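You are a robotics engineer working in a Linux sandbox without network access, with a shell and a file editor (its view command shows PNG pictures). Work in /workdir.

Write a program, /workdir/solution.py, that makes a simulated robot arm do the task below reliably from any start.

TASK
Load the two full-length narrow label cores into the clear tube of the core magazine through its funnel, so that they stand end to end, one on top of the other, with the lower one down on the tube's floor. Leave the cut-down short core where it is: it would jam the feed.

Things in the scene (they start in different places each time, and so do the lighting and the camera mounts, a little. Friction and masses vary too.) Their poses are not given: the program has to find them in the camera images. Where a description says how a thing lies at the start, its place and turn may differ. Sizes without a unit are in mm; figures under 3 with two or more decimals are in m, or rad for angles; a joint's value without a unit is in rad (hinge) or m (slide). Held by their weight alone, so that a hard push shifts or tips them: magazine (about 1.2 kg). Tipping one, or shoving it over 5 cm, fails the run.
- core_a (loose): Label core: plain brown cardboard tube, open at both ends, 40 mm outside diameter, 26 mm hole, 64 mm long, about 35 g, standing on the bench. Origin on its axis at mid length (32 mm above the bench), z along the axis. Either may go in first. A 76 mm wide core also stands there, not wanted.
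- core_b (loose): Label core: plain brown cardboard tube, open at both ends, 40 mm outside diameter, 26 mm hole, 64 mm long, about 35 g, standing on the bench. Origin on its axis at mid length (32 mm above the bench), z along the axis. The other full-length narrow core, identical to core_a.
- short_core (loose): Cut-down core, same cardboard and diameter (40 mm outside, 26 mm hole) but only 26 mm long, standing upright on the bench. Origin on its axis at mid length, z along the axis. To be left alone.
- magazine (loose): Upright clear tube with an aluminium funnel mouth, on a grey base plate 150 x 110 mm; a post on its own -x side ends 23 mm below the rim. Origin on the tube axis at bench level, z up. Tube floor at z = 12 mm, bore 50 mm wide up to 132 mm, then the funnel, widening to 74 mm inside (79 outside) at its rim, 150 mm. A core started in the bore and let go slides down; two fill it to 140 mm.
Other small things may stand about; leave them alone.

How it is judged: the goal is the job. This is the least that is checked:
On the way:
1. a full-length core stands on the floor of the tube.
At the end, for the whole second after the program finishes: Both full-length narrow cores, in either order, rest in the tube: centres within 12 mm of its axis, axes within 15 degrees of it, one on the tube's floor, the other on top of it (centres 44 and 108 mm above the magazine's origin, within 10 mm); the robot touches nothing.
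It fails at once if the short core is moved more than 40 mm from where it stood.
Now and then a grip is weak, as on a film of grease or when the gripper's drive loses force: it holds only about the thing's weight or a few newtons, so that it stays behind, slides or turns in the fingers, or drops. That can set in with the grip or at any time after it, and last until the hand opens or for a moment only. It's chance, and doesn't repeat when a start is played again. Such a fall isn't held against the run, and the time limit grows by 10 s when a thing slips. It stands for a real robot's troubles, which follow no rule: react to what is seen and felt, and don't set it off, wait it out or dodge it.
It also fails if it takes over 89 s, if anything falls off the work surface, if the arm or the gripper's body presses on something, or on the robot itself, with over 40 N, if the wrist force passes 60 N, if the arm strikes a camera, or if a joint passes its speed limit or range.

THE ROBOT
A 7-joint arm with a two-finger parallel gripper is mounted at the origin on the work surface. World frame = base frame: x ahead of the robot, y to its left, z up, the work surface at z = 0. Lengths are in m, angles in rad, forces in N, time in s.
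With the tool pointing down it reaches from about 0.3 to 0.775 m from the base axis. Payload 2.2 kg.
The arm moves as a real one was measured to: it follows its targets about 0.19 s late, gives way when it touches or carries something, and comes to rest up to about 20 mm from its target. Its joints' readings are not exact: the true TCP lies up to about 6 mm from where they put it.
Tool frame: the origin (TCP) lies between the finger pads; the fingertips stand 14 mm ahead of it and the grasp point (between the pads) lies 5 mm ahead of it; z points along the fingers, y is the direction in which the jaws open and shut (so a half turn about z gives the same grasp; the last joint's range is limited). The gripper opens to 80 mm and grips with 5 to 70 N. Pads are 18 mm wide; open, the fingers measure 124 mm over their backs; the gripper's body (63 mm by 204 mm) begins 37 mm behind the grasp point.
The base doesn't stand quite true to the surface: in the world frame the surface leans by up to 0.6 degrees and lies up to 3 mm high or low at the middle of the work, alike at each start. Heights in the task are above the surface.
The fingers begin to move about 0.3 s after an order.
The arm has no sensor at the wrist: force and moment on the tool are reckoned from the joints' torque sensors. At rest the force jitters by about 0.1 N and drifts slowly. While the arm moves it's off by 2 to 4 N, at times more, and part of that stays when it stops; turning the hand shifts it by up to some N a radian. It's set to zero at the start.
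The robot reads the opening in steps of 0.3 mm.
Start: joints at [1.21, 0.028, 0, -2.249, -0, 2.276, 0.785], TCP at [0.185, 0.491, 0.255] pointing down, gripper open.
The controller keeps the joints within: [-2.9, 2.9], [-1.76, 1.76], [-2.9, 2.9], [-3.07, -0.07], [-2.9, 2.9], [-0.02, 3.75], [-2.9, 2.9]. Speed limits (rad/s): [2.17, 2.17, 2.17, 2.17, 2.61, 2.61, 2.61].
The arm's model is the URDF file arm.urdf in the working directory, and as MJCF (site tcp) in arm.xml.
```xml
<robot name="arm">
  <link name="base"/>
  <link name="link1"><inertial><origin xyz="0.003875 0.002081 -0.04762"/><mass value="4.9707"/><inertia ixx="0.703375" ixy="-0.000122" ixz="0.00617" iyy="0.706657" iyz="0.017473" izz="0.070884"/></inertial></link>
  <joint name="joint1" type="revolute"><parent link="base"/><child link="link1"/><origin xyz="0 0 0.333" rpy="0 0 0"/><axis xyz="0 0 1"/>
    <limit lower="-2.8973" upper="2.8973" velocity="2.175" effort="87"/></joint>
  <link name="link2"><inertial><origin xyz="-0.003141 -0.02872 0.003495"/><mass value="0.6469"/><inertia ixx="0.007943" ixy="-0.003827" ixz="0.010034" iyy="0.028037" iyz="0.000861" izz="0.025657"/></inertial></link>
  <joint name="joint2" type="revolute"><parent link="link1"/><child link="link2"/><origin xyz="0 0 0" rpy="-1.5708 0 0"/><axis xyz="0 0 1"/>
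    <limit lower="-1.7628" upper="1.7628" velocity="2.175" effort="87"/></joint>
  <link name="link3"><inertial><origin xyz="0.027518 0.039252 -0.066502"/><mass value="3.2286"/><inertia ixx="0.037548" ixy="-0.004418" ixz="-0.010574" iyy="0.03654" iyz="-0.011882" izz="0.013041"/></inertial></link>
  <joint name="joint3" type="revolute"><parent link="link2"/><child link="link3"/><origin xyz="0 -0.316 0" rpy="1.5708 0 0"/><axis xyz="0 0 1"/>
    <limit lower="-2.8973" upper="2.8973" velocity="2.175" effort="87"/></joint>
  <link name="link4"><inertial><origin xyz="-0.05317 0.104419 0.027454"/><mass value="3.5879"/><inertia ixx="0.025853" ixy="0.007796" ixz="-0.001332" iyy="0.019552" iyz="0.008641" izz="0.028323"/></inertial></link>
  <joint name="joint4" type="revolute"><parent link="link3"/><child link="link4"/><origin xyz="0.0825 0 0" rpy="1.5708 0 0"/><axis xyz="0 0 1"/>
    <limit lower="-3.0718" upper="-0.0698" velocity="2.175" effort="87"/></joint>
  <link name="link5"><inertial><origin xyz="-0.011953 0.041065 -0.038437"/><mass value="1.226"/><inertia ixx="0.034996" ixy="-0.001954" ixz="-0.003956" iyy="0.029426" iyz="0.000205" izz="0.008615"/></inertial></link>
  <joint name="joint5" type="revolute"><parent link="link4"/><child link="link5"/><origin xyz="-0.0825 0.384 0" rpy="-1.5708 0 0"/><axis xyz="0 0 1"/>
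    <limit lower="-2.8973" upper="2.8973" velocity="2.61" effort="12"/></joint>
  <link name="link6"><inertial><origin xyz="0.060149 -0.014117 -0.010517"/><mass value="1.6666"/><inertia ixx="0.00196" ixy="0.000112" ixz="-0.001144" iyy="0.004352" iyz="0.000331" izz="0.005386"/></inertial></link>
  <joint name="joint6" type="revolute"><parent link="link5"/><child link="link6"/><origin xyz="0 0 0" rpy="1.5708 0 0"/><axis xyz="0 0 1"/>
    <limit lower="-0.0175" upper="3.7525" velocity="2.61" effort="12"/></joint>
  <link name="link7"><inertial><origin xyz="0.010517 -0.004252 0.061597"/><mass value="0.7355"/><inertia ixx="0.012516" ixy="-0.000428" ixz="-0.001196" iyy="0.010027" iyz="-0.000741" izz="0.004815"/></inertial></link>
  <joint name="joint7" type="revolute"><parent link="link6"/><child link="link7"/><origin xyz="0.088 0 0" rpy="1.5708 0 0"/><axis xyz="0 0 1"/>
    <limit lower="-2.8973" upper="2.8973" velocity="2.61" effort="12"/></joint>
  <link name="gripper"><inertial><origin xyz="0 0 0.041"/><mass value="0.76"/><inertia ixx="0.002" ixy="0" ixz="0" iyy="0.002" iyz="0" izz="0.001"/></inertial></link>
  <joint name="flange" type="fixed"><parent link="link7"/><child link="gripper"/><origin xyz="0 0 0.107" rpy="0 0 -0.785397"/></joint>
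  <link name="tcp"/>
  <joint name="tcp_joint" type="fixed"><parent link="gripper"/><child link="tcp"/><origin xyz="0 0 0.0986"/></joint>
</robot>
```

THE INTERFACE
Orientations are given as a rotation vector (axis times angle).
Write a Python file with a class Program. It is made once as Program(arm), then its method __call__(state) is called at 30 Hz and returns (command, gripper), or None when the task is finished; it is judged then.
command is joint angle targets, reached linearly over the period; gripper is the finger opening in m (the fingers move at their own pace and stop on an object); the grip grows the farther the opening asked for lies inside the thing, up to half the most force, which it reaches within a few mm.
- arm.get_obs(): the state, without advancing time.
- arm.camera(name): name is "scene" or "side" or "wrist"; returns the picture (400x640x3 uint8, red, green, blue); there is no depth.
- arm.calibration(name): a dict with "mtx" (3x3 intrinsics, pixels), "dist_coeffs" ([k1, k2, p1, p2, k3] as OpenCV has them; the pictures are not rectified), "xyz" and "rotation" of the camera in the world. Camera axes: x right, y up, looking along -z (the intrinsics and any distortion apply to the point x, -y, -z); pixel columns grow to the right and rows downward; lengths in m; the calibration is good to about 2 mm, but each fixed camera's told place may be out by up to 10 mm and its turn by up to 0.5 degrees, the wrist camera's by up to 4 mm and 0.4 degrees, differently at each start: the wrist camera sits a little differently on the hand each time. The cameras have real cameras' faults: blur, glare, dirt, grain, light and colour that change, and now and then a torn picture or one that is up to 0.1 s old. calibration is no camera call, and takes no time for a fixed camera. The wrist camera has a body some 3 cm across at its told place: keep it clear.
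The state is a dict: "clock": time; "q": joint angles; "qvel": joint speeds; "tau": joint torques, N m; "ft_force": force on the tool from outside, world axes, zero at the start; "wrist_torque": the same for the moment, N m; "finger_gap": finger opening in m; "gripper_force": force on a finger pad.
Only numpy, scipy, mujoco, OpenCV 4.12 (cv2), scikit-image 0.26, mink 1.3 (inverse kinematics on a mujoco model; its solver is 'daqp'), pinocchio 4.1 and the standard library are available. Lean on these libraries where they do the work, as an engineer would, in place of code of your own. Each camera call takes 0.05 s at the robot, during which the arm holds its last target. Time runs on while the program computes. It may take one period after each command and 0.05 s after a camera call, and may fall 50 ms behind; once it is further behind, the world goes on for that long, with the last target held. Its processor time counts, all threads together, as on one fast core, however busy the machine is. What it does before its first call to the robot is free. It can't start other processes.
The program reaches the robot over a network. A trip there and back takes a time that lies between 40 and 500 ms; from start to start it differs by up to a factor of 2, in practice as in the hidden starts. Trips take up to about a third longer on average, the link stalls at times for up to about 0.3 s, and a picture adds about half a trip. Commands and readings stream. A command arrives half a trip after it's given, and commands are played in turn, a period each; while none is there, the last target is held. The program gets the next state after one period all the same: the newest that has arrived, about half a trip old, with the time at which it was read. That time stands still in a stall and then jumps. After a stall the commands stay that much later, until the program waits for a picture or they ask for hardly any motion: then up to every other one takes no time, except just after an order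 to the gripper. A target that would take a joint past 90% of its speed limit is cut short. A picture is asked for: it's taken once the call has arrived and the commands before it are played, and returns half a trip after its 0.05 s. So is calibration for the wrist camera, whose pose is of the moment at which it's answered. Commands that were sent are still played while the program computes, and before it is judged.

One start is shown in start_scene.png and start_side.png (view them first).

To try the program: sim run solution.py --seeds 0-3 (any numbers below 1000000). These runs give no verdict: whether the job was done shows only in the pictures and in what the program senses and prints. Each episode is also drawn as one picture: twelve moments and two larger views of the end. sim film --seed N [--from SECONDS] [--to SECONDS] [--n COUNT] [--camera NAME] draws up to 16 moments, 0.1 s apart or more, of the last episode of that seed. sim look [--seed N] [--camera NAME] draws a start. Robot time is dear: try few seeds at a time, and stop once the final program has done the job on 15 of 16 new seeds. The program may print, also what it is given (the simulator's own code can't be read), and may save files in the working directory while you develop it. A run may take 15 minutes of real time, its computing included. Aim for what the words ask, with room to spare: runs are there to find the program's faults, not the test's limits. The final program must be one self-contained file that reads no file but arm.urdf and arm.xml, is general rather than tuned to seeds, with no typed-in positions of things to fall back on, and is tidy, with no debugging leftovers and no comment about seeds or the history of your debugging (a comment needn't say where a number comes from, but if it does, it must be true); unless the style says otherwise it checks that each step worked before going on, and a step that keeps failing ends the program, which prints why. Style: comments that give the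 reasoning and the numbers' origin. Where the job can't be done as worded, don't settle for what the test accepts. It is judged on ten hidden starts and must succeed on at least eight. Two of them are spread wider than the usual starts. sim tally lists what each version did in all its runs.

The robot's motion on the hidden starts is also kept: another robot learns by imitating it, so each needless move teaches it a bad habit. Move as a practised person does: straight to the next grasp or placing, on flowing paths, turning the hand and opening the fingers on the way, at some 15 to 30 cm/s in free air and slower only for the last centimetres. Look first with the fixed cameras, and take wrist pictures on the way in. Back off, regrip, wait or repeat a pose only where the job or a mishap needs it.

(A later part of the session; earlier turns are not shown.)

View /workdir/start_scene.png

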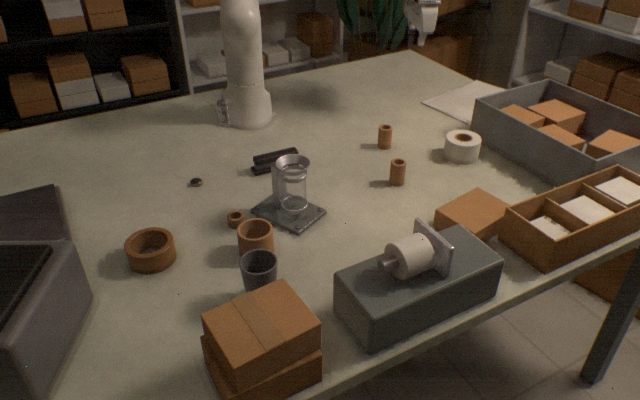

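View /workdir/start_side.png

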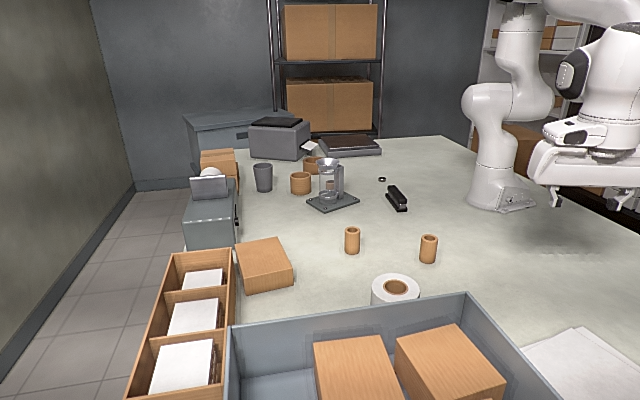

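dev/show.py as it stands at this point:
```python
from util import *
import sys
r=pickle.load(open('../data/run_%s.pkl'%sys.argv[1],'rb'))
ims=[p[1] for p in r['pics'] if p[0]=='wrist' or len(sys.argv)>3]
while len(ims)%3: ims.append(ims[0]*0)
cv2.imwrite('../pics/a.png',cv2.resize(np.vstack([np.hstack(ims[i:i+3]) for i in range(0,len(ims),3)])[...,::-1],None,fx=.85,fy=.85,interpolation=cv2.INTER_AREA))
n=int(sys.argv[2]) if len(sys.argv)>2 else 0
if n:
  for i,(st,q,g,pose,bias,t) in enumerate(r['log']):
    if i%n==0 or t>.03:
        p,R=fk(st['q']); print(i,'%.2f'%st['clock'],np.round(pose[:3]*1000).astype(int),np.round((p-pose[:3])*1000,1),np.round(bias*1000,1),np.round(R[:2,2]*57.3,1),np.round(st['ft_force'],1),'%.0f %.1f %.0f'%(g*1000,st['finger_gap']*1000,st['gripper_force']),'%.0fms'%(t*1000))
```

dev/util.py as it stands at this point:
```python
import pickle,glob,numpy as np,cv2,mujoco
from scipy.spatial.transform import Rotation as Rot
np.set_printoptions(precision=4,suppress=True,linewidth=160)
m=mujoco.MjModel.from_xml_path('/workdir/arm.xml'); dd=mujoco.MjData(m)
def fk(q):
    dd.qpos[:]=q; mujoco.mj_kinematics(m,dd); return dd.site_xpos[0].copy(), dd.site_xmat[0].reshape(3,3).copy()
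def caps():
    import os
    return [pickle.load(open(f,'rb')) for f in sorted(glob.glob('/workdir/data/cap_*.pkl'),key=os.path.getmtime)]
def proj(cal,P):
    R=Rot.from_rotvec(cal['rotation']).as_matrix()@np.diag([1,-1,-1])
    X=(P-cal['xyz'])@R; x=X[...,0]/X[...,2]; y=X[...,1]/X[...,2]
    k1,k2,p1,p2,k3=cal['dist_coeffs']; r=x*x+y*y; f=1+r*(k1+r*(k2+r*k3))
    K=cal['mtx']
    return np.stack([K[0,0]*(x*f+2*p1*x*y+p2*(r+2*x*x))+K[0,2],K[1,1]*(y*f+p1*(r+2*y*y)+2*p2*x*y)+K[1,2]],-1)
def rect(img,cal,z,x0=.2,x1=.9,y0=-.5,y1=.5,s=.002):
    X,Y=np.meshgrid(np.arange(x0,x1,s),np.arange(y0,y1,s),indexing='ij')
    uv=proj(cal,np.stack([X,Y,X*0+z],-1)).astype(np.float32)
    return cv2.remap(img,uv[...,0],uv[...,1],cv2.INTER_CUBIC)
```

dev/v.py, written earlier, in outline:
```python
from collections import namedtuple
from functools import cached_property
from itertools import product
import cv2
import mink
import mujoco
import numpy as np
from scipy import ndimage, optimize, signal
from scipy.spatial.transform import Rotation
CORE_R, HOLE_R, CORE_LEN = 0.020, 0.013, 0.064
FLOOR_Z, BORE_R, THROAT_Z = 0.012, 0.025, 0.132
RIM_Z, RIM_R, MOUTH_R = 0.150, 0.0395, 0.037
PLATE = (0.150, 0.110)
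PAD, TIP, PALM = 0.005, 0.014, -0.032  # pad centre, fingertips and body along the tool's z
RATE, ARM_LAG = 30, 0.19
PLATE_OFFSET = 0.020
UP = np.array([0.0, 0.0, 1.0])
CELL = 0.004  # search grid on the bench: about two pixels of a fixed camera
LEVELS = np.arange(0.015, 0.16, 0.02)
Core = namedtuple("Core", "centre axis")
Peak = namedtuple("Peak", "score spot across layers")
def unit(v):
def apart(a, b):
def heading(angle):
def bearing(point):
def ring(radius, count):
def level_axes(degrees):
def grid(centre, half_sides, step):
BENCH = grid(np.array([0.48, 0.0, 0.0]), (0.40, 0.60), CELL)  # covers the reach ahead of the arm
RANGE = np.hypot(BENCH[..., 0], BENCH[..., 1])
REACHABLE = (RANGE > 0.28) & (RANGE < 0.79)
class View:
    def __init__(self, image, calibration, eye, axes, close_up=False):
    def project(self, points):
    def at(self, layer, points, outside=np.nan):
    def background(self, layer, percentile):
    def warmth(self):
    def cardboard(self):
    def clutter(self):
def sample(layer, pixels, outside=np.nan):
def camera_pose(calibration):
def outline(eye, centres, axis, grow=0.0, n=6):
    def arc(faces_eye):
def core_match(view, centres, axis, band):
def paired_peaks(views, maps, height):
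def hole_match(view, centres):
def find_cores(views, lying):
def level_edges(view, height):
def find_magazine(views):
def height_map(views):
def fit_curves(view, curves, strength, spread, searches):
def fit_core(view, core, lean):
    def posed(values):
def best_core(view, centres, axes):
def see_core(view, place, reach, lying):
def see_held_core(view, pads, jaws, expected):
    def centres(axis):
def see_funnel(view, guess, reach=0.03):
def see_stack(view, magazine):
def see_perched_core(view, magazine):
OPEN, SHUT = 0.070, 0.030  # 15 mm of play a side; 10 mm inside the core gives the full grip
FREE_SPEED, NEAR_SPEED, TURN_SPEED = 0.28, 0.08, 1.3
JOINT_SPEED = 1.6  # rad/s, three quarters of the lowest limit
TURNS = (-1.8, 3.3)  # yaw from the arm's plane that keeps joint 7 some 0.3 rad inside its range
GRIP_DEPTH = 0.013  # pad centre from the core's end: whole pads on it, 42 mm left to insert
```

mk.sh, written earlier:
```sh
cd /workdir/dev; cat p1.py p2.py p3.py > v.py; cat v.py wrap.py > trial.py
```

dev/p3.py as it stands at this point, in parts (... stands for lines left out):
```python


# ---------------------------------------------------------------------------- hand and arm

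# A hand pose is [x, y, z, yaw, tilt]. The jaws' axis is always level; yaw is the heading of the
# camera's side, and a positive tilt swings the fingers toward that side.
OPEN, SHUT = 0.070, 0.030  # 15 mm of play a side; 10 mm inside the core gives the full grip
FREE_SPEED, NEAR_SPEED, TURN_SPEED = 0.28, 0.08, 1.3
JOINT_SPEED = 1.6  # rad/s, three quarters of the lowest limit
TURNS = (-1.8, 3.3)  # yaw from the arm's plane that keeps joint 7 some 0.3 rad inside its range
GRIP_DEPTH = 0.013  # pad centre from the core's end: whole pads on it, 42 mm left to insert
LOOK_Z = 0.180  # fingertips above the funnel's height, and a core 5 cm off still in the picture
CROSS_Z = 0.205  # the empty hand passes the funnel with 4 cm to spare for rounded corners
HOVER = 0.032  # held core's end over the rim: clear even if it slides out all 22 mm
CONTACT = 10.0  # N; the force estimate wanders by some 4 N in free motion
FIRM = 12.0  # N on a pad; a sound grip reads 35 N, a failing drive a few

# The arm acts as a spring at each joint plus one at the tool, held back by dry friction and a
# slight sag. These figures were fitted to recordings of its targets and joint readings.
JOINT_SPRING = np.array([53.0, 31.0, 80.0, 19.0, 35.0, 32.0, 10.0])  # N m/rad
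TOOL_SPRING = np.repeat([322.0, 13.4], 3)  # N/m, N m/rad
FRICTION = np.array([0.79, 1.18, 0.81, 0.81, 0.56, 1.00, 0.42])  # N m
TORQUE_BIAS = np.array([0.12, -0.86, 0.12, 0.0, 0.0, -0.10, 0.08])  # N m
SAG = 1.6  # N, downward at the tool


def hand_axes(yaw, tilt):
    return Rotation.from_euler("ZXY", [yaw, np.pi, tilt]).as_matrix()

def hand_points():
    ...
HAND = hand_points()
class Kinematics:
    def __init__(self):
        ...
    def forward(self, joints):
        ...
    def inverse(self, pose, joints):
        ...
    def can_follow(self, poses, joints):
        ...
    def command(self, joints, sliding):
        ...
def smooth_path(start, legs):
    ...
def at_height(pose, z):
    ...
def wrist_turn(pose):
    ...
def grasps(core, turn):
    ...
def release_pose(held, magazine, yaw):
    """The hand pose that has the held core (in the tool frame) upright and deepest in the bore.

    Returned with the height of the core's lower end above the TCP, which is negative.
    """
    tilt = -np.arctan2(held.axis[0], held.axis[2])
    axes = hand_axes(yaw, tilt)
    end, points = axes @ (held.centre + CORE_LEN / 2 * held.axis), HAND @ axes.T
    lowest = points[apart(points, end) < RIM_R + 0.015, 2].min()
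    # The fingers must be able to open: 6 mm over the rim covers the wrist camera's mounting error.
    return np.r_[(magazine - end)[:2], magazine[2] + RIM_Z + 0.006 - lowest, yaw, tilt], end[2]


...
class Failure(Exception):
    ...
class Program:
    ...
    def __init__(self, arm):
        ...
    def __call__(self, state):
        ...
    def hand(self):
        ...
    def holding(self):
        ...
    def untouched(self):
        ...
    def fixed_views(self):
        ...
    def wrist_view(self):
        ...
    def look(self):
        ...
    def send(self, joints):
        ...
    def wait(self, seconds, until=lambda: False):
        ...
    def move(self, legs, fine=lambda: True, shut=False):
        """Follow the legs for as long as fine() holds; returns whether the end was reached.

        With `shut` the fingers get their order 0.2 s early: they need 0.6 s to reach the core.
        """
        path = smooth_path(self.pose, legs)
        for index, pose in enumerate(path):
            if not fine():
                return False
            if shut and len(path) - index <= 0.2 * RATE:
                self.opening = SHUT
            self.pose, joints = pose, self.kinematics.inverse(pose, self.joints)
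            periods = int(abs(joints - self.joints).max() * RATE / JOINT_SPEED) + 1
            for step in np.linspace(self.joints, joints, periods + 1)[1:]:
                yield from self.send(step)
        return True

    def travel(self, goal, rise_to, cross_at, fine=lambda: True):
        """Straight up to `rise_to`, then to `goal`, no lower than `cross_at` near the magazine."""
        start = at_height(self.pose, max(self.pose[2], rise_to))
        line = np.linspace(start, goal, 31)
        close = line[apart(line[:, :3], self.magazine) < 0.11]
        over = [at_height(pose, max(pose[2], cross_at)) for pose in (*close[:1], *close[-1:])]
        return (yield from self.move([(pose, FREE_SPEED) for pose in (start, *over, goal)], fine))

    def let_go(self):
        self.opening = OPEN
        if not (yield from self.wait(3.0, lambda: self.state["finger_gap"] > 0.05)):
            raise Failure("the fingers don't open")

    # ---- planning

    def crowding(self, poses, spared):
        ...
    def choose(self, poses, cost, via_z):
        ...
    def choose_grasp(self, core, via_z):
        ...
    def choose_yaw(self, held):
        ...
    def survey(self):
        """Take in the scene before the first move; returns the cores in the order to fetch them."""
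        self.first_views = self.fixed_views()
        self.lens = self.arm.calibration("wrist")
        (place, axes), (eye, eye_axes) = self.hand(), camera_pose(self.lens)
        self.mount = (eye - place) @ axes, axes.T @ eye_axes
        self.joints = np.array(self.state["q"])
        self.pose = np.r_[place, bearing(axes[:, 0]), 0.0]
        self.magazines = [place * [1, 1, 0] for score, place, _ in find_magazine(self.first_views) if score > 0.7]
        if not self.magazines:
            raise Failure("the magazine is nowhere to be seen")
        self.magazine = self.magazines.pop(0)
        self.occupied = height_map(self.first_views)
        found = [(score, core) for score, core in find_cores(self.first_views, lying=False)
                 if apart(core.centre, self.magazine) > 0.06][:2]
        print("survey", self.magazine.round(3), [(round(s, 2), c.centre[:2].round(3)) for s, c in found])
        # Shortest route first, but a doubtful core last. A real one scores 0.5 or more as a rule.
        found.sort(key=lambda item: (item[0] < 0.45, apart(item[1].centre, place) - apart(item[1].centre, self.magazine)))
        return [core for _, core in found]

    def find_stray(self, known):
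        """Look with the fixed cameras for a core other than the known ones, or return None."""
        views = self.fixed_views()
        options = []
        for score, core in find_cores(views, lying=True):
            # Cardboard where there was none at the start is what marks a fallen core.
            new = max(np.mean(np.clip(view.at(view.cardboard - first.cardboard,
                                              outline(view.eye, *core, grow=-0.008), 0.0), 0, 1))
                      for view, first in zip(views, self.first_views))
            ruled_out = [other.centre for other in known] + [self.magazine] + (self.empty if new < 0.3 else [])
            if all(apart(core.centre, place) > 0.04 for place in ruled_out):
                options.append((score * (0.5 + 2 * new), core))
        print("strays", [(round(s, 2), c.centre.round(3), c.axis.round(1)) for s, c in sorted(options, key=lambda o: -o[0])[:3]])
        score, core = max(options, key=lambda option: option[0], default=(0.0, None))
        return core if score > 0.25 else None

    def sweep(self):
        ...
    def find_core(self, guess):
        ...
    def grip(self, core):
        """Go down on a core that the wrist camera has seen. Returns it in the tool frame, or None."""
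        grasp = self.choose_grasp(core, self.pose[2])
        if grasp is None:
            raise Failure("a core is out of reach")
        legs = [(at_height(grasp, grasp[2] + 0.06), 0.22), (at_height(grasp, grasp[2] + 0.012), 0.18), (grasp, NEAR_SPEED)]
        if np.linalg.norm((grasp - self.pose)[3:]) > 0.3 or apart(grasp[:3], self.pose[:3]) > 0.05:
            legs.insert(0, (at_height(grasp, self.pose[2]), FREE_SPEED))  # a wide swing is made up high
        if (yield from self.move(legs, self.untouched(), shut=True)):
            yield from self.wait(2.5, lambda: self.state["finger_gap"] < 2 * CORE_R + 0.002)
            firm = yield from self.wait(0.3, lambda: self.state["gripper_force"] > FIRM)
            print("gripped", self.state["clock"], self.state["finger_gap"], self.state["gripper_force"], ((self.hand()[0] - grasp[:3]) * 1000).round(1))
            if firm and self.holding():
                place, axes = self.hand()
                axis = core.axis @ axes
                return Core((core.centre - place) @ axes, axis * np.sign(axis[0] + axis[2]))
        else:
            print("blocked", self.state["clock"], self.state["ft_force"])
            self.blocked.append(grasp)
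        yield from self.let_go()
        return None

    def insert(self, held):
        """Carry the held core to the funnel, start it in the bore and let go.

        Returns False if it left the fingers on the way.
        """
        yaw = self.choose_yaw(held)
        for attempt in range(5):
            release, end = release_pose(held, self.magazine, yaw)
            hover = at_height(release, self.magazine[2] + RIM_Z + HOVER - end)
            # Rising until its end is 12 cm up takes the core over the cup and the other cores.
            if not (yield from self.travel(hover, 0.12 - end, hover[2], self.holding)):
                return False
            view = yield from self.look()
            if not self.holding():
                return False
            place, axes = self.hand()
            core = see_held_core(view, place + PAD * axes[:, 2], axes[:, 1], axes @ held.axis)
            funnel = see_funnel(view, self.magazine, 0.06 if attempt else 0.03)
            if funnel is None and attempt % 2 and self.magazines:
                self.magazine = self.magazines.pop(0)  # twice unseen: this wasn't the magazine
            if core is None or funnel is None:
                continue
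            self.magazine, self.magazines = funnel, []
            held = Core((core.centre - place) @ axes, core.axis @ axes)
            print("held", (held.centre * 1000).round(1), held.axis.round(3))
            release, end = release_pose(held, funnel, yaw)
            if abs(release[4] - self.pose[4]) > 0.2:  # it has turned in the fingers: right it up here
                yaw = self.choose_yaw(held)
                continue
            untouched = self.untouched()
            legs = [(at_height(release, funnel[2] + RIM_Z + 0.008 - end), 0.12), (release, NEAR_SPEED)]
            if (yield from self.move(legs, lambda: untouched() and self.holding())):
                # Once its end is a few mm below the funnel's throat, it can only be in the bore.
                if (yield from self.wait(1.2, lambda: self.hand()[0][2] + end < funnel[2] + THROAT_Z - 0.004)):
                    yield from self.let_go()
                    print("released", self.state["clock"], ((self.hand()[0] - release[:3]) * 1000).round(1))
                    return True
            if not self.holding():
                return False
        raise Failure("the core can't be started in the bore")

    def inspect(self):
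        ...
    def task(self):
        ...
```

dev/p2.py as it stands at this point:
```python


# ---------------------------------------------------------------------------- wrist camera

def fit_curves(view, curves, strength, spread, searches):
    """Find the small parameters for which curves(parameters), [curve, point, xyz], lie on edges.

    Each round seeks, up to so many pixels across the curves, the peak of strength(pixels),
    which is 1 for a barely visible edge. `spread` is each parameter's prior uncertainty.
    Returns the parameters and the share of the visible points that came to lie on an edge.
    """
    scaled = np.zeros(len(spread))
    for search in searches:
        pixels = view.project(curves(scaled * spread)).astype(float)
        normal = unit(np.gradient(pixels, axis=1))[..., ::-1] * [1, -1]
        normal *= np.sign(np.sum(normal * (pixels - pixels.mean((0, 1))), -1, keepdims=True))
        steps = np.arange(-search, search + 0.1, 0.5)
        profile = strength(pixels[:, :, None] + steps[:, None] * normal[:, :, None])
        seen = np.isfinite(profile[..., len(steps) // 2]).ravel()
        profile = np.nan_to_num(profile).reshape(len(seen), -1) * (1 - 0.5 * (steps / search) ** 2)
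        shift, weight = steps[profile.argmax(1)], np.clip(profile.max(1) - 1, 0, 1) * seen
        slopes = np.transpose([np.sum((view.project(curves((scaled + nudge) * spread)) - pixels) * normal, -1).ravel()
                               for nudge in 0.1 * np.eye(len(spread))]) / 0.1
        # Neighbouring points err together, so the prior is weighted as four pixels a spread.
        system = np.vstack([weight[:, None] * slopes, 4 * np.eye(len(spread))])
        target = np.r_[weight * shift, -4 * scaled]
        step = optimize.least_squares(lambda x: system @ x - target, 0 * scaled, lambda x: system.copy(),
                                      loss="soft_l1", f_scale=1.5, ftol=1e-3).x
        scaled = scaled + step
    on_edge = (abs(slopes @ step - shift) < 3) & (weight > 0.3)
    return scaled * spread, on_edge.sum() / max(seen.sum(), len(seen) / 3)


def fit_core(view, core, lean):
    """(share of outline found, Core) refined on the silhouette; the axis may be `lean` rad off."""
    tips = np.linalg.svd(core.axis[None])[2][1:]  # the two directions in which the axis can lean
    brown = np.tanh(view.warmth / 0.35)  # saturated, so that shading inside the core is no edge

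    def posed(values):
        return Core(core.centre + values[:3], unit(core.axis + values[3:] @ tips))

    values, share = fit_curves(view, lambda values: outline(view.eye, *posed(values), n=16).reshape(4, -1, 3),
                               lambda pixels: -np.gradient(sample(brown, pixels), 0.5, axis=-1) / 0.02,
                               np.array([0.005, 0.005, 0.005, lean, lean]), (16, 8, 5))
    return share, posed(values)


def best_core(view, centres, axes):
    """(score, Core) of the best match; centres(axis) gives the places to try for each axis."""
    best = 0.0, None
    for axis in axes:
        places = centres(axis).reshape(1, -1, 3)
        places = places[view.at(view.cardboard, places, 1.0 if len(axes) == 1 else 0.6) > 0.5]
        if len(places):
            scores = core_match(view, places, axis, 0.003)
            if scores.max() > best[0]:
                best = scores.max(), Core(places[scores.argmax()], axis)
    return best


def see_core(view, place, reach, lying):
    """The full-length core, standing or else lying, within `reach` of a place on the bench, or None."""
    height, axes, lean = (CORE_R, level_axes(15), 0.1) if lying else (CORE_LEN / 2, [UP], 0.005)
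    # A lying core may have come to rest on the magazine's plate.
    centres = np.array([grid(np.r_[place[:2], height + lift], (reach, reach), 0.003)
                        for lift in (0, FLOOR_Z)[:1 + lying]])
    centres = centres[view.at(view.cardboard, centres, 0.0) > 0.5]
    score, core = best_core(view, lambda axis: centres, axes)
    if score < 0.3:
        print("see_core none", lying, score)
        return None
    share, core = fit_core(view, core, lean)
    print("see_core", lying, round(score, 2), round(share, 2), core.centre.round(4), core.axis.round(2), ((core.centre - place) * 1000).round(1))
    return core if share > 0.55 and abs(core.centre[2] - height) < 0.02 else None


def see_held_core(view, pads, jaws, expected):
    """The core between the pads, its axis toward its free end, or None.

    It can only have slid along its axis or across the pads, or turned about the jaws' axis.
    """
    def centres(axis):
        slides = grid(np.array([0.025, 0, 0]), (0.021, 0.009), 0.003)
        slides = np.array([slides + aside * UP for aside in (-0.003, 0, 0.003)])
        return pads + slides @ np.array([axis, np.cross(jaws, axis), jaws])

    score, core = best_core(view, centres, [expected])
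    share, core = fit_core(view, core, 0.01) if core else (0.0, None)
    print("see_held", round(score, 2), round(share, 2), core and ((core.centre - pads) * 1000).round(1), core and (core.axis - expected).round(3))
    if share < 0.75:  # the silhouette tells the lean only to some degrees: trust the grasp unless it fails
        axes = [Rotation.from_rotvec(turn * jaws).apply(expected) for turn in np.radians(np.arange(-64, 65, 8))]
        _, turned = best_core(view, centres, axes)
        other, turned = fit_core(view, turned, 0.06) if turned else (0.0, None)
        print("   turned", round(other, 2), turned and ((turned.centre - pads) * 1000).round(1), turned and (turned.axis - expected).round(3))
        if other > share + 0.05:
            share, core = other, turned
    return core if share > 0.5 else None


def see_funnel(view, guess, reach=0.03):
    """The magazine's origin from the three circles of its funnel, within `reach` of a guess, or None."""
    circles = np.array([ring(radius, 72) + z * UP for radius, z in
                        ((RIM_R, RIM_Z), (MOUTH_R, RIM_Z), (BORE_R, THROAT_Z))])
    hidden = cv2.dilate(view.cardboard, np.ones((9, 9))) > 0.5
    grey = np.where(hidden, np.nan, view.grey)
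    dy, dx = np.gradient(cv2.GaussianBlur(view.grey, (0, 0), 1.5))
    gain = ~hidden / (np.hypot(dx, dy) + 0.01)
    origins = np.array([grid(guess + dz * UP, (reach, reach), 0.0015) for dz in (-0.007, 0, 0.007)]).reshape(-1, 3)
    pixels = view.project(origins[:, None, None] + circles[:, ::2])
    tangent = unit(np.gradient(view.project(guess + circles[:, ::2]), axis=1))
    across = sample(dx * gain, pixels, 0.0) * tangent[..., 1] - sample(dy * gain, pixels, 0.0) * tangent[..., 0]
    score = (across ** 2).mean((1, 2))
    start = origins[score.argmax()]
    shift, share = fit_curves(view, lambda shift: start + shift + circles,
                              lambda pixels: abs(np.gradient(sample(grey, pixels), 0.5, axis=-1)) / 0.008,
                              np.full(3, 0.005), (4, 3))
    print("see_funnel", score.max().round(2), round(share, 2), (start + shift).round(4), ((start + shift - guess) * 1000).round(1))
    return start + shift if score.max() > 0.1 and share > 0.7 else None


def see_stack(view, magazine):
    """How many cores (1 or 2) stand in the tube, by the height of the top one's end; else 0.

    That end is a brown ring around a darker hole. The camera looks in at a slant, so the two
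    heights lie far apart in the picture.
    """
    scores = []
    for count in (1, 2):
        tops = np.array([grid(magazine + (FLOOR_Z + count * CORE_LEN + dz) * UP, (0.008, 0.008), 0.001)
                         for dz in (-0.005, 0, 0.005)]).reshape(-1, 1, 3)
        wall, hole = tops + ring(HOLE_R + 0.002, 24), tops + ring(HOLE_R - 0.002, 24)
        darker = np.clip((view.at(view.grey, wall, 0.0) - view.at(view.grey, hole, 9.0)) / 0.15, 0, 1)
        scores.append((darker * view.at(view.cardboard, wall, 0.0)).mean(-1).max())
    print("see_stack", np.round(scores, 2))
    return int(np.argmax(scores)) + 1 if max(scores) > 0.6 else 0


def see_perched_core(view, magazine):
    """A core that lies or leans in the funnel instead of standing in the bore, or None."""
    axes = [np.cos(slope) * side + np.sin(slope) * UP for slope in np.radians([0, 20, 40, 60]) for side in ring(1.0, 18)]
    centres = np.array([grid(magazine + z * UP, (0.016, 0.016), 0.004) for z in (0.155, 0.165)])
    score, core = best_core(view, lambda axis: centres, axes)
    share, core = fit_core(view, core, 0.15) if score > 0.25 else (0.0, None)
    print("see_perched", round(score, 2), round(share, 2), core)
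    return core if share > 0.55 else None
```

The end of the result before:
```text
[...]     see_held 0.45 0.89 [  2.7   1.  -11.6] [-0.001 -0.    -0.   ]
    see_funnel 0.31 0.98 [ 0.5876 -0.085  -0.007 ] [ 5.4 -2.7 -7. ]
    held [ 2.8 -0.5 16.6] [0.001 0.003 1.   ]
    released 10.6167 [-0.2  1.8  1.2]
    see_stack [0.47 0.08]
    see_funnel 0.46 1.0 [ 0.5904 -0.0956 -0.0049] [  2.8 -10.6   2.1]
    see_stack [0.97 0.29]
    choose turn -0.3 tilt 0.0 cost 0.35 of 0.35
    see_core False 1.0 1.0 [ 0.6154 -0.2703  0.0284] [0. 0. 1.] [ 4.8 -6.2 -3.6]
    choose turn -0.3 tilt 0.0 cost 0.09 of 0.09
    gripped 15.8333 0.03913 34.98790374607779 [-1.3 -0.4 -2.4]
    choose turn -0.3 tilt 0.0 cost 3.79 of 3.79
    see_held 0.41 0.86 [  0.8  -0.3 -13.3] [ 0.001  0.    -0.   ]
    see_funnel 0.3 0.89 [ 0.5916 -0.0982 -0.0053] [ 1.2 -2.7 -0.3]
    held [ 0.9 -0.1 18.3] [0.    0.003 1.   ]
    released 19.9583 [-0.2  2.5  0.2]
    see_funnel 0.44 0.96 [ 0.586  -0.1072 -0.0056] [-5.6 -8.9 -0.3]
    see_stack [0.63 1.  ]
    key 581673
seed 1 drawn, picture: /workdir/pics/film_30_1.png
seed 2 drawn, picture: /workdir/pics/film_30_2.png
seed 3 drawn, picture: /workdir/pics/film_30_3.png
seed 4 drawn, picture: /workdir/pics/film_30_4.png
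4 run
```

```bash
cd /workdir/dev; python show.py 581673 3 | awk '$2>9.2 && $2<11.3'; OMP_NUM_THREADS=1 python surro.py 104340 591423 957010 844229 | head -13; cat > t3.py <<'E'
from util import *
import v as V; from v import *
import io,contextlib,sys
o=V.outline
for g in (0,.0004,.0008):
  V.outline=lambda eye,c,a,grow=0.,n=6: o(eye,c,a,grow+(g if n==16 else 0),n)
  print('grow',g)
  log,pics=pickle.load(open('../data/survey.pkl','rb'))
  out=[]
  with contextlib.redirect_stdout(io.StringIO()):
    for k in range(3):
        c,im,st,cal,_=pics[k]; v=View(im,cal,*camera_pose(cal),True); out.append(see_core(v,np.array([.49,.208,0]),.03,False).centre*1000)
    for f in sorted(glob.glob('../data/run_*.pkl')):
        r=pickle.load(open(f,'rb')); L=r['log']; P=[p for p in r['pics'] if p[0]=='wrist']
        def view(p):
            t,R=fk(p[2]['q']); return View(p[1],r['cal']['wrist'],t+R@r['mount'][0],R@r['mount'][1],True),t,R
        for a,b in zip(P,P[1:]):
            if a[2]['finger_gap']>.06 and b[2]['finger_gap']<.045:
                v,t,R=view(a); c=see_core(v,t,.05,False)
                i=next(i for i in range(a[3],b[3]) if L[i][0]['gripper_force']>10); t,R=fk(L[i][0]['q']); pred=(c.centre-t)@R
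                v,t,R=view(b); h=see_held_core(v,t+PAD*R[:,2],R[:,1],R[:,2]); out.append(np.r_[c.centre[2],((h.centre-t)@R-pred)]*1000)
  for x in out: print(x.round(1),end=' ')
  print(np.mean(out[3:],0))
E
OMP_NUM_THREADS=1 python t3.py
```

View /workdir/pics/a.png

```text
228 9.28 [585 -86 191] [-3.3  3.7 36.6] [0. 0. 0.] [0. 0.] [ 1.5  3.5 -0. ] 30 38.8 35 0ms
231 9.37 [585 -86 183] [-3.4  2.3 38.5] [0. 0. 0.] [-0.  0.] [1.1 3.4 0.8] 30 38.8 35 0ms
234 9.47 [585 -86 175] [-3.1  1.1 36.7] [0. 0. 0.] [-0.  0.] [1.9 2.4 1.4] 30 38.8 35 0ms
237 9.57 [585 -86 168] [-2.5  0.4 32.3] [0. 0. 0.] [-0.1  0. ] [1.8 1.7 1.1] 30 38.8 35 1ms
240 9.67 [585 -86 165] [-2.   0.3 25.7] [0. 0. 0.] [-0.1  0. ] [3.9 3.  0.7] 30 38.8 35 2ms
243 9.78 [585 -86 163] [-1.6  0.2 16.5] [0. 0. 0.] [-0.2  0. ] [ 2.9  2.  -0.9] 30 38.8 35 0ms
246 9.88 [585 -86 163] [-1.4  0.2  9.1] [0. 0. 0.] [-0.2  0. ] [2.7 1.6 0.3] 30 38.8 35 0ms
249 9.97 [585 -86 163] [-1.3  0.2  3.6] [0. 0. 0.] [-0.2  0. ] [ 3.5  2.5 -0.1] 70 38.8 35 0ms
252 10.08 [585 -86 163] [-1.1  0.1 -0.2] [0. 0. 0.] [-0.2  0. ] [1.1 5.2 3.5] 70 38.8 38 0ms
255 10.18 [585 -86 163] [-1.   0.2 -0.2] [0. 0. 0.] [-0.2  0. ] [0.6 4.6 3. ] 70 38.8 37 0ms
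258 10.28 [585 -86 163] [-1.   0.2 -0.2] [0. 0. 0.] [-0.2  0. ] [0.6 4.5 3.2] 70 38.8 37 0ms
261 10.38 [585 -86 163] [-1.   0.2 -0.2] [0. 0. 0.] [-0.2  0. ] [0.6 4.7 3.2] 70 38.8 37 0ms
264 10.48 [585 -86 163] [-0.9  0.8 -0.1] [0. 0. 0.] [-0.2  0.1] [1.6 3.1 3.2] 70 42.7 8 0ms
267 10.58 [585 -86 163] [-0.8  1.   0.1] [0. 0. 0.] [-0.2  0.1] [-1.3 12.7 11.4] 70 46.7 27 0ms
270 10.93 [585 -86 164] [0.3 2.9 1.4] [0. 0. 0.] [0.  0.1] [0.8 5.8 0.8] 70 69.8 1 0ms
273 11.05 [585 -86 169] [ 0.3  2.9 -3.8] [0. 0. 0.] [0.  0.1] [0.6 5.7 1. ] 70 69.8 1 1ms
276 11.14 [585 -86 183] [  0.1   2.9 -17.8] [0. 0. 0.] [0.  0.1] [0.8 5.6 0.8] 70 69.8 1 0ms
279 11.25 [586 -86 204] [ -0.4   2.7 -39.2] [0. 0. 0.] [0.  0.1] [0.6 5.8 0.1] 70 69.8 1 0ms
kx kr dx dr
[329.461   14.7034  29.7548   2.0812]
dq
[9.9085 7.8273 4.9941 5.3001 3.3071 3.5234 1.1132]
fc
[0.7785 1.1507 0.8569 0.8368 0.5883 1.1148 0.4706]
b
[ 0.1432 -0.7423  0.0775 -0.0691 -0.0392 -0.1705  0.0895]
1.9916435892397322
kq
[ 67.7994  35.7185 104.9693  22.5236  35.9311  35.6555  10.675 ]
[0.3576 0.3548 0.3551 0.3212 0.2517 0.2581 0.2514 0.2481 0.2339 0.2414 0.2402 0.248  0.2656 0.2353 0.2319 0.2493 0.2428 0.2504 0.236  0.2193 0.2904 0.2975
 0.2946 0.3135 0.2958 0.2874 0.2486 0.2562 0.2649 0.2554]
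grow 0
[493.7 206.1  30.2] [492.9 207.7  30.8] [493.  208.1  32.5] [27.9 -2.8  4.5 -3.4] [31.4  0.5  0.5  0.3] [26.1  2.1 -0.4 -5.2] [28.8  0.   1.1 -2.9] [30.3  2.6 -2.6 -5.6] [30.8  4.5 -2.8 -7.1] [30.6  1.2  1.6 -3.8] [31.5  1.1  2.1 -4.2] [30.1  1.3  0.2 -4.1] [31.2  1.9 -0.2 -5.3] [29.8836  1.2235  0.4056 -4.1413]
grow 0.0004
[491.9 206.3  25.6] [491.  207.9  27.5] [491.1 208.3  29.9] [23.9 -3.3  4.3 -5. ] [27.5  0.1  0.7 -0.7] [21.7  2.  -0.3 -7.3] [24.5 -0.1  1.1 -5. ] [26.4  2.5 -2.6 -7.4] [26.8  4.6 -2.7 -9. ] [26.7  1.1  1.4 -5.6] [27.7  1.   1.8 -5.8] [26.   1.1  0.3 -5.8] [27.3  1.8 -0.2 -6.9] [25.8665  1.0766  0.3794 -5.8639]
grow 0.0008
[490.  206.5  20.8] [489.1 208.1  24.2] [489.1 208.5  26.7] [20.1 -3.6  4.  -6.9] [23.5 -0.2  0.7 -2.4] [17.6  1.9 -0.2 -9.3] [20.2 -0.4  1.1 -6.8] [22.1  2.6 -2.5 -9.7] [ 22.8   4.7  -2.6 -10.8] [22.5  1.1  1.2 -7.6] [23.7  0.8  1.5 -7.3] [21.8  1.   0.4 -7.9] [23.3  1.8 -0.2 -8.9] [21.7622  0.9721  0.3458 -7.7644]
```

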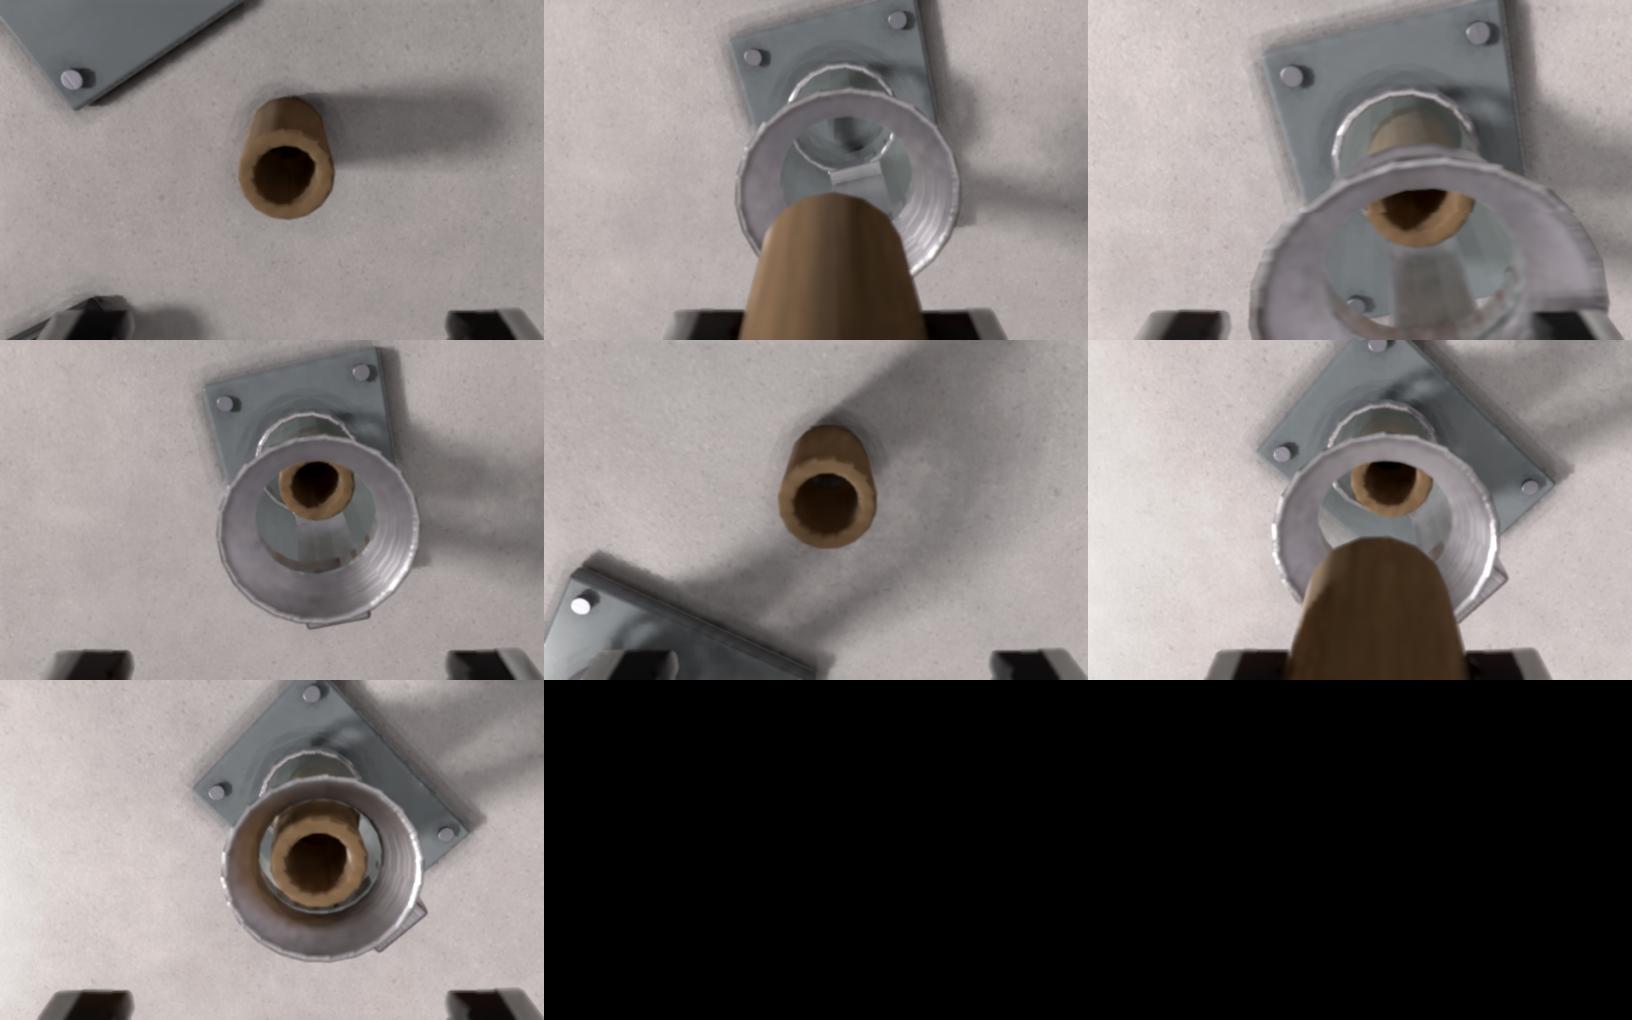

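```bash
cd /workdir/dev; python - <<'E'
s=open('p3.py').read()
def rep(a,b):
    global s
    assert a in s,a
    s=s.replace(a,b)
rep("[53.0, 31.0, 80.0, 19.0, 35.0, 32.0, 10.0]","[68.0, 36.0, 105.0, 22.5, 36.0, 36.0, 10.7]")
rep("[322.0, 13.4]","[330.0, 14.7]")
rep("[0.79, 1.18, 0.81, 0.81, 0.56, 1.00, 0.42]","[0.78, 1.15, 0.86, 0.84, 0.59, 1.11, 0.47]")
rep("[0.12, -0.86, 0.12, 0.0, 0.0, -0.10, 0.08]","[0.14, -0.74, 0.08, -0.07, -0.04, -0.17, 0.09]")
rep("SAG = 1.6","SAG = 2.0")
rep("GRIP_DEPTH = 0.013  # pad centre from the core's end: whole pads on it, 42 mm left to insert","GRIP_DEPTH = 0.010  # pad centre from the core's end: whole pads on it, 45 mm left to insert")
rep("FREE_SPEED, NEAR","LOOSE = 0.050  # frees the core while the fingers are still narrower than the funnel's mouth\nFREE_SPEED, NEAR")
rep("HOVER = 0.032  # held core's end over the rim: clear even if it slides out all 22 mm","HOVER = 0.032  # held core's end over the rim: clear even if it slides out all 19 mm")
rep("""    # The fingers must be able to open: 6 mm over the rim covers the wrist camera's mounting error.
    return np.r_[(magazine - end)[:2], magazine[2] + RIM_Z + 0.006""","""    # 10 mm over the rim: 4 for the wrist camera's mounting, the rest for the fit and the arm.
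    return np.r_[(magazine - end)[:2], magazine[2] + RIM_Z + 0.010""")
rep("""    def let_go(self):
        self.opening = OPEN
        if not (yield from self.wait(3.0, lambda: self.state["finger_gap"] > 0.05)):""","""    def let_go(self, opening=OPEN):
        self.opening = opening
        if not (yield from self.wait(3.0, lambda: self.state["finger_gap"] > LOOSE - 0.002)):""")
rep("""                # Once its end is a few mm below the funnel's throat, it can only be in the bore.
                if (yield from self.wait(1.2, lambda: self.hand()[0][2] + end < funnel[2] + THROAT_Z - 0.004)):
                    yield from self.let_go()""","""                # Having come this far down without force, its end can only be in the bore.
                deep = max(funnel[2] + THROAT_Z - 0.002 - end, release[2] + 0.004)
                if (yield from self.wait(1.2, lambda: self.hand()[0][2] < deep)) and untouched():
                    yield from self.let_go(LOOSE)""")
rep("""        start = at_height(self.pose, max(self.pose[2], rise_to))
""","""        if self.opening == LOOSE:
            self.opening = OPEN  # by the time the fingers respond, the hand has risen
        start = at_height(self.pose, max(self.pose[2], rise_to))
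""")
rep("""        views = self.fixed_views()
        options""","""        views = self.fixed_views()
        tube = self.magazine + np.array([ring(RIM_R, 12) + z * UP for z in (FLOOR_Z, RIM_Z)])
        for view in views:  # a core seen inside the tube is no stray
            cv2.fillConvexPoly(view.cardboard, cv2.convexHull(view.project(tube).reshape(-1, 2).astype(np.int32)), 0)
        options""")
open('p3.py','w').write(s)
s=open('p2.py').read()
rep("""    heights lie far apart in the picture.""","""    heights lie far apart in the picture, and the funnel hides a part of the lower ring.""")
rep("""        scores.append((darker * view.at(view.cardboard, wall, 0.0)).mean(-1).max())""","""        brown = view.at(view.cardboard, wall)
        climb = np.maximum((magazine[2] + THROAT_Z - wall[..., 2:]) / (view.eye - wall)[..., 2:], 0)
        shown = np.isfinite(brown) & (apart(wall + climb * (view.eye - wall), magazine) < BORE_R)
        scores.append(np.max(np.where(shown, darker * brown, 0).sum(-1) / np.maximum(shown.sum(-1), 10)))""")
open('p2.py','w').write(s)
E
sh mk.sh; cat > t4.py <<'E'
from util import *
from v import *
import io,contextlib,sys
for f in sorted(glob.glob('../data/run_*.pkl')):
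    r=pickle.load(open(f,'rb')); P=[p for p in r['pics'] if p[0]=='wrist']; M=None; print(f)
    for p in P:
        t,R=fk(p[2]['q']); v=View(p[1],r['cal']['wrist'],t+R@r['mount'][0],R@r['mount'][1],True)
        if p[2]['finger_gap']<.045:
            with contextlib.redirect_stdout(io.StringIO()): M2=see_funnel(v,t*[1,1,0])
            M=M if M2 is None else M2
        if M is not None and apart(t,M)<.03: print('   z %.3f gap %.3f'%(t[2],p[2]['finger_gap']),end=' '); see_stack(v,M)
E
python t4.py
```

```text
../data/run_104340.pkl
   z 0.238 gap 0.039 see_stack [0.01 0.41]
   z 0.176 gap 0.070 see_stack [1.   0.27]
   z 0.236 gap 0.039 see_stack [1.   0.49]
   z 0.169 gap 0.070 see_stack [0.52 0.93]
   z 0.235 gap 0.070 see_stack [0.85 1.  ]
../data/run_581673.pkl
   z 0.233 gap 0.039 see_stack [0.   0.32]
   z 0.165 gap 0.070 see_stack [0.89 0.09]
   z 0.250 gap 0.070 see_stack [0.73 0.19]
   z 0.232 gap 0.039 see_stack [1.   0.31]
   z 0.252 gap 0.070 see_stack [0.81 1.  ]
../data/run_591423.pkl
   z 0.237 gap 0.039 see_stack [0.   0.12]
   z 0.168 gap 0.070 see_stack [0.77 0.13]
   z 0.258 gap 0.070 see_stack [1.   0.17]
   z 0.257 gap 0.070 see_stack [1.   0.17]
   z 0.238 gap 0.039 see_stack [1.  0.2]
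   z 0.168 gap 0.070 see_stack [0.71 0.89]
   z 0.258 gap 0.070 see_stack [0.76 1.  ]
../data/run_844229.pkl
   z 0.235 gap 0.039 see_stack [0.1  0.41]
   z 0.168 gap 0.070 see_stack [1.   0.17]
   z 0.257 gap 0.070 see_stack [1.   0.23]
   z 0.236 gap 0.039 see_stack [1.  0.4]
   z 0.256 gap 0.070 see_stack [0.76 1.  ]
../data/run_957010.pkl
   z 0.234 gap 0.039 see_stack [0.   0.38]
   z 0.170 gap 0.070 see_stack [1.   0.13]
   z 0.258 gap 0.070 see_stack [1.   0.23]
   z 0.233 gap 0.039 see_stack [1.   0.36]
   z 0.258 gap 0.070 see_stack [0.9 1. ]
```

```bash
cd /workdir/dev; python - <<'E'
def rep(a,b):
    global s
    assert a in s,a
    s=s.replace(a,b)
s=open('p3.py').read()
rep("""        if self.opening == LOOSE:
            self.opening = OPEN  # by the time the fingers respond, the hand has risen
""","")
rep("""            if shut and len(path)""","""            if self.opening == LOOSE and apart(pose[:3], self.magazine) > 0.03:
                self.opening = OPEN  # on the way to the next core
            if shut and len(path)""")
rep("""            raise Failure("a core is out of reach")
""","""            raise Failure("a core is out of reach")
        self.opening = OPEN
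""")
open('p3.py','w').write(s)
s=open('p2.py').read()
rep("    return int(np.argmax(scores)) + 1 if max(scores) > 0.6 else 0","    return 2 if scores[1] > 0.7 else int(scores[0] > 0.6 and scores[1] < 0.4)")
open('p2.py','w').write(s)
E
sh mk.sh; cd ..; sim run dev/trial.py --seeds 5-10 | grep -v choose
```

```text
seed 5: ran (23.74 s, 0.46 s of it while the program computed)
  peaks (forces smoothed over 0.04 s; joint_speed as a share of its limit): {'wrist_N': 1.87, 'joint_speed': 0.42}
  printed:
    survey [0.681 0.014 0.   ] [(1.67, array([ 0.509, -0.23 ])), (0.97, array([ 0.652, -0.136]))]
    see_core False 1.0 1.0 [ 0.5122 -0.2313  0.03  ] [0.01 0.   1.  ] [ 3.7 -1.3 -2. ]
    gripped 7.2333 0.038528 34.98909503541654 [-1.9 -2.4 -1.9]
    see_held 0.57 0.95 [  2.8  -0.4 -15.9] [-0.001 -0.002 -0.   ]
    see_funnel 0.34 1.0 [ 0.686   0.0157 -0.0016] [ 5.1  1.3 -1.6]
    held [ 2.7  0.5 20.9] [-0.004  0.004  1.   ]
    released 11.9667 [-0.5  0.1 -1.2]
    see_stack [0.96 0.16]
    see_core False 1.0 1.0 [ 0.6521 -0.1366  0.0301] [0. 0. 1.] [ 0.1 -0.6 -1.9]
    gripped 16.675 0.038528 34.91461046116456 [-2.4 -1.7 -2.2]
    see_held 0.42 1.0 [ -1.1   1.9 -16. ] [-0.001 -0.002 -0.   ]
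    see_funnel 0.31 0.98 [ 0.6819  0.0137 -0.0069] [-4.2 -2.1 -5.3]
    held [-2.2  0.3 21. ] [ 0.002 -0.003  1.   ]
    released 20.8917 [-1.4 -1.1 -1.5]
    see_funnel 0.41 1.0 [ 0.6818  0.0147 -0.0065] [-0.   1.   0.4]
    see_stack [0.86 1.  ]
    key 937048
seed 6: ran (21.41 s, 0.5 s of it while the program computed)
  peaks (forces smoothed over 0.04 s; joint_speed as a share of its limit): {'wrist_N': 1.97, 'joint_speed': 0.39}
  printed:
    survey [ 0.578 -0.157  0.   ] [(0.99, array([0.503, 0.267])), (0.89, array([ 0.546, -0.303]))]
    see_core False 0.73 1.0 [0.5097 0.2633 0.0309] [0. 0. 1.] [ 7.1 -4.1 -1.1]
    gripped 5.2167 0.03913 34.999550693901256 [-0.7 -0.7 -1.9]
    see_held 0.47 1.0 [  1.9  -1.6 -15. ] [ 0.001  0.002 -0.   ]
    see_funnel 0.34 0.96 [ 0.5789 -0.1572  0.0006] [ 1.1 -0.2  0.6]
    held [ 2.2  1.1 20.1] [ 0.001 -0.     1.   ]
    released 10.125 [-1.1 -0.4 -1.6]
    see_stack [1.   0.06]
    see_core False 0.58 1.0 [ 0.5426 -0.3081  0.0344] [0. 0. 1.] [-3.  -4.6  2.4]
    gripped 14.2417 0.039731999999999996 35.157094951719046 [-1.9 -0.3 -2.1]
    see_held 0.4 1.0 [ -1.4   0.5 -16.8] [-0.    -0.001 -0.   ]
    see_funnel 0.35 0.99 [ 0.5775 -0.1589  0.0015] [-1.3 -1.7  0.9]
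    held [-1.   1.  21.8] [ 0.003 -0.005  1.   ]
    released 18.6083 [-1.9 -0.  -2.4]
    see_funnel 0.44 1.0 [ 5.772e-01 -1.581e-01 -2.000e-04] [-0.3  0.8 -1.7]
    see_stack [0.71 0.96]
    key 391648
seed 7: ran (22.67 s, 0.51 s of it while the program computed)
  peaks (forces smoothed over 0.04 s; joint_speed as a share of its limit): {'wrist_N': 2.02, 'joint_speed': 0.5}
  printed:
    survey [0.615 0.038 0.   ] [(1.79, array([ 0.408, -0.124])), (1.61, array([0.589, 0.181]))]
    see_core False 0.99 1.0 [0.5877 0.1711 0.0285] [-0.  0.  1.] [-1.2 -9.7 -3.5]
    gripped 5.925 0.038829 35.225618744152605 [-1.3 -0.2 -1.9]
    see_held 0.52 1.0 [ -2.    2.3 -13.5] [ 0.002 -0.001  0.   ]
    see_funnel 0.33 0.99 [6.136e-01 3.070e-02 5.000e-04] [-1.7 -7.   0.5]
    held [ 2.3 -2.  18.5] [-0.002  0.006  1.   ]
    released 10.075 [-1.1 -0.3 -1.3]
    see_stack [0.94 0.14]
    see_core False 0.99 1.0 [ 0.404  -0.1341  0.0286] [0. 0. 1.] [-4.2 -9.7 -3.4]
    gripped 15.325 0.03913 34.99987732968293 [-1.9  0.1 -2.4]
    see_held 0.46 1.0 [ -3.1   0.7 -12.6] [-0.    -0.002 -0.   ]
    see_funnel 0.26 0.99 [6.148e-01 2.680e-02 5.000e-04] [ 1.2 -3.9 -0. ]
    held [ 2.7 -1.6 17.6] [-0.009  0.005  1.   ]
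    released 19.8667 [-1.8 -0.7 -2.2]
    see_funnel 0.39 0.99 [ 0.6127  0.0275 -0.0011] [-2.1  0.7 -1.6]
    see_stack [0.77 1.  ]
    key 223854
seed 8: ran (21.84 s, 0.48 s of it while the program computed)
  peaks (forces smoothed over 0.04 s; joint_speed as a share of its limit): {'wrist_N': 1.95, 'joint_speed': 0.42}
  printed:
    survey [0.666 0.018 0.   ] [(1.68, array([0.623, 0.199])), (1.58, array([0.497, 0.326]))]
    see_core False 0.96 1.0 [0.4955 0.3336 0.0301] [0. 0. 1.] [-1.3  7.4 -1.9]
    gripped 5.325 0.038829 34.173424325985394 [-0.7 -0.7 -1.9]
    see_held 0.46 1.0 [  2.    2.  -16.6] [-0.    -0.001  0.   ]
    see_funnel 0.34 0.97 [ 0.6587  0.0253 -0.0053] [-6.8  7.6 -5.3]
    held [ 2.  -1.9 21.6] [-0.     0.004  1.   ]
    released 10.0583 [-0.8  0.1 -1.5]
    see_stack [1.   0.28]
    see_core False 0.98 1.0 [0.6216 0.202  0.029 ] [-0.  0.  1.] [-1.2  3.2 -3. ]
    gripped 14.9083 0.038829 35.00459064496681 [-1.5  0.3 -1.8]
    see_held 0.51 0.97 [ -1.8   3.6 -14. ] [ 0.002 -0.001  0.   ]
    see_funnel 0.3 1.0 [0.6587 0.0238 0.0014] [-0.  -1.5  6.7]
    held [ 3.5 -2.  19. ] [-0.004  0.006  1.   ]
    released 19.1 [-1.2 -0.2 -2.2]
    see_funnel 0.4 1.0 [6.587e-01 2.070e-02 3.000e-04] [ 0.1 -3.1 -1.1]
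    see_stack [0.66 0.99]
    key 527147
seed 9: ran (22.51 s, 0.52 s of it while the program computed)
  peaks (forces smoothed over 0.04 s; joint_speed as a share of its limit): {'wrist_N': 1.84, 'joint_speed': 0.38}
  printed:
    survey [ 0.693 -0.014  0.   ] [(1.17, array([ 0.485, -0.383])), (1.02, array([0.52, 0.36]))]
    see_core False 0.91 1.0 [0.5238 0.3514 0.0309] [-0.  0.  1.] [ 3.5 -8.5 -1.1]
    gripped 4.8917 0.039431 30.849283865100006 [-0.6 -0.7 -1.8]
    see_held 0.56 1.0 [  1.8  -1.  -16.2] [-0.    -0.004  0.   ]
    see_funnel 0.29 0.96 [ 0.6934 -0.0246  0.0013] [  0.3 -10.9   1.3]
    held [ 1.7  1.  21.2] [0.001 0.006 1.   ]
    released 9.6833 [-0.6 -0.5 -1.9]
    see_stack [1.   0.09]
    see_core False 0.58 1.0 [ 0.4771 -0.399   0.0328] [0. 0. 1.] [ -8.3 -16.2   0.8]
    gripped 14.7167 0.039431 34.985145121172536 [-2.4 -0.9 -1.1]
    see_held 0.52 1.0 [  2.7  -1.1 -17.4] [-0.    -0.002  0.   ]
    see_funnel 0.31 0.99 [ 0.6935 -0.0273  0.0018] [ 0.1 -2.8  0.5]
    held [ 2.5  1.3 22.4] [0.001 0.006 1.   ]
    released 19.6667 [-0.3  2.6 -1.3]
    see_funnel 0.39 0.97 [ 0.6921 -0.0269  0.0008] [-1.4  0.4 -0.9]
    see_stack [0.55 1.  ]
    key 609726
seed 10: ran (22.66 s, 0.47 s of it while the program computed)
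  peaks (forces smoothed over 0.04 s; joint_speed as a share of its limit): {'wrist_N': 1.88, 'joint_speed': 0.43}
  printed:
    survey [ 0.709 -0.037  0.   ] [(1.59, array([0.576, 0.286])), (0.79, array([ 0.371, -0.256]))]
    see_core False 1.0 1.0 [0.571  0.2694 0.0279] [0. 0. 1.] [ -4.6 -16.8  -4.1]
    gripped 5.4333 0.038528 35.21403519168871 [-0.3 -0.5 -1.4]
    see_held 0.57 1.0 [  2.2   2.  -17. ] [-0. -0.  0.]
    see_funnel 0.32 0.97 [ 0.7058 -0.0505 -0.0012] [ -2.9 -13.9  -1.2]
    held [ 1.3 -2.6 22. ] [-0.001  0.002  1.   ]
    released 10.225 [-0.8 -1.3 -1.7]
    see_stack [1.   0.25]
    see_core False 1.0 1.0 [ 0.3662 -0.2675  0.0285] [0. 0. 1.] [ -5.2 -11.9  -3.5]
    gripped 15.1 0.039431 31.230056111962767 [-1.4 -0.3 -1.9]
    see_held 0.54 1.0 [  2.1   2.5 -17.4] [0.001 0.001 0.   ]
    see_funnel 0.32 0.99 [ 0.7062 -0.0522 -0.0013] [ 0.4 -1.8 -0.1]
    held [ 1.1 -3.  22.4] [ 0.004 -0.002  1.   ]
    released 19.925 [-0.6 -0.  -1.8]
    see_funnel 0.41 0.99 [ 0.7033 -0.0524 -0.0075] [-3.  -0.2 -6.2]
    see_stack [0.86 1.  ]
    key 447648
seed 5 drawn, picture: /workdir/pics/film_36_5.png
seed 6 drawn, picture: /workdir/pics/film_36_6.png
seed 7 drawn, picture: /workdir/pics/film_36_7.png
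seed 8 drawn, picture: /workdir/pics/film_36_8.png
seed 9 drawn, picture: /workdir/pics/film_36_9.png
seed 10 drawn, picture: /workdir/pics/film_36_10.png
6 run
```

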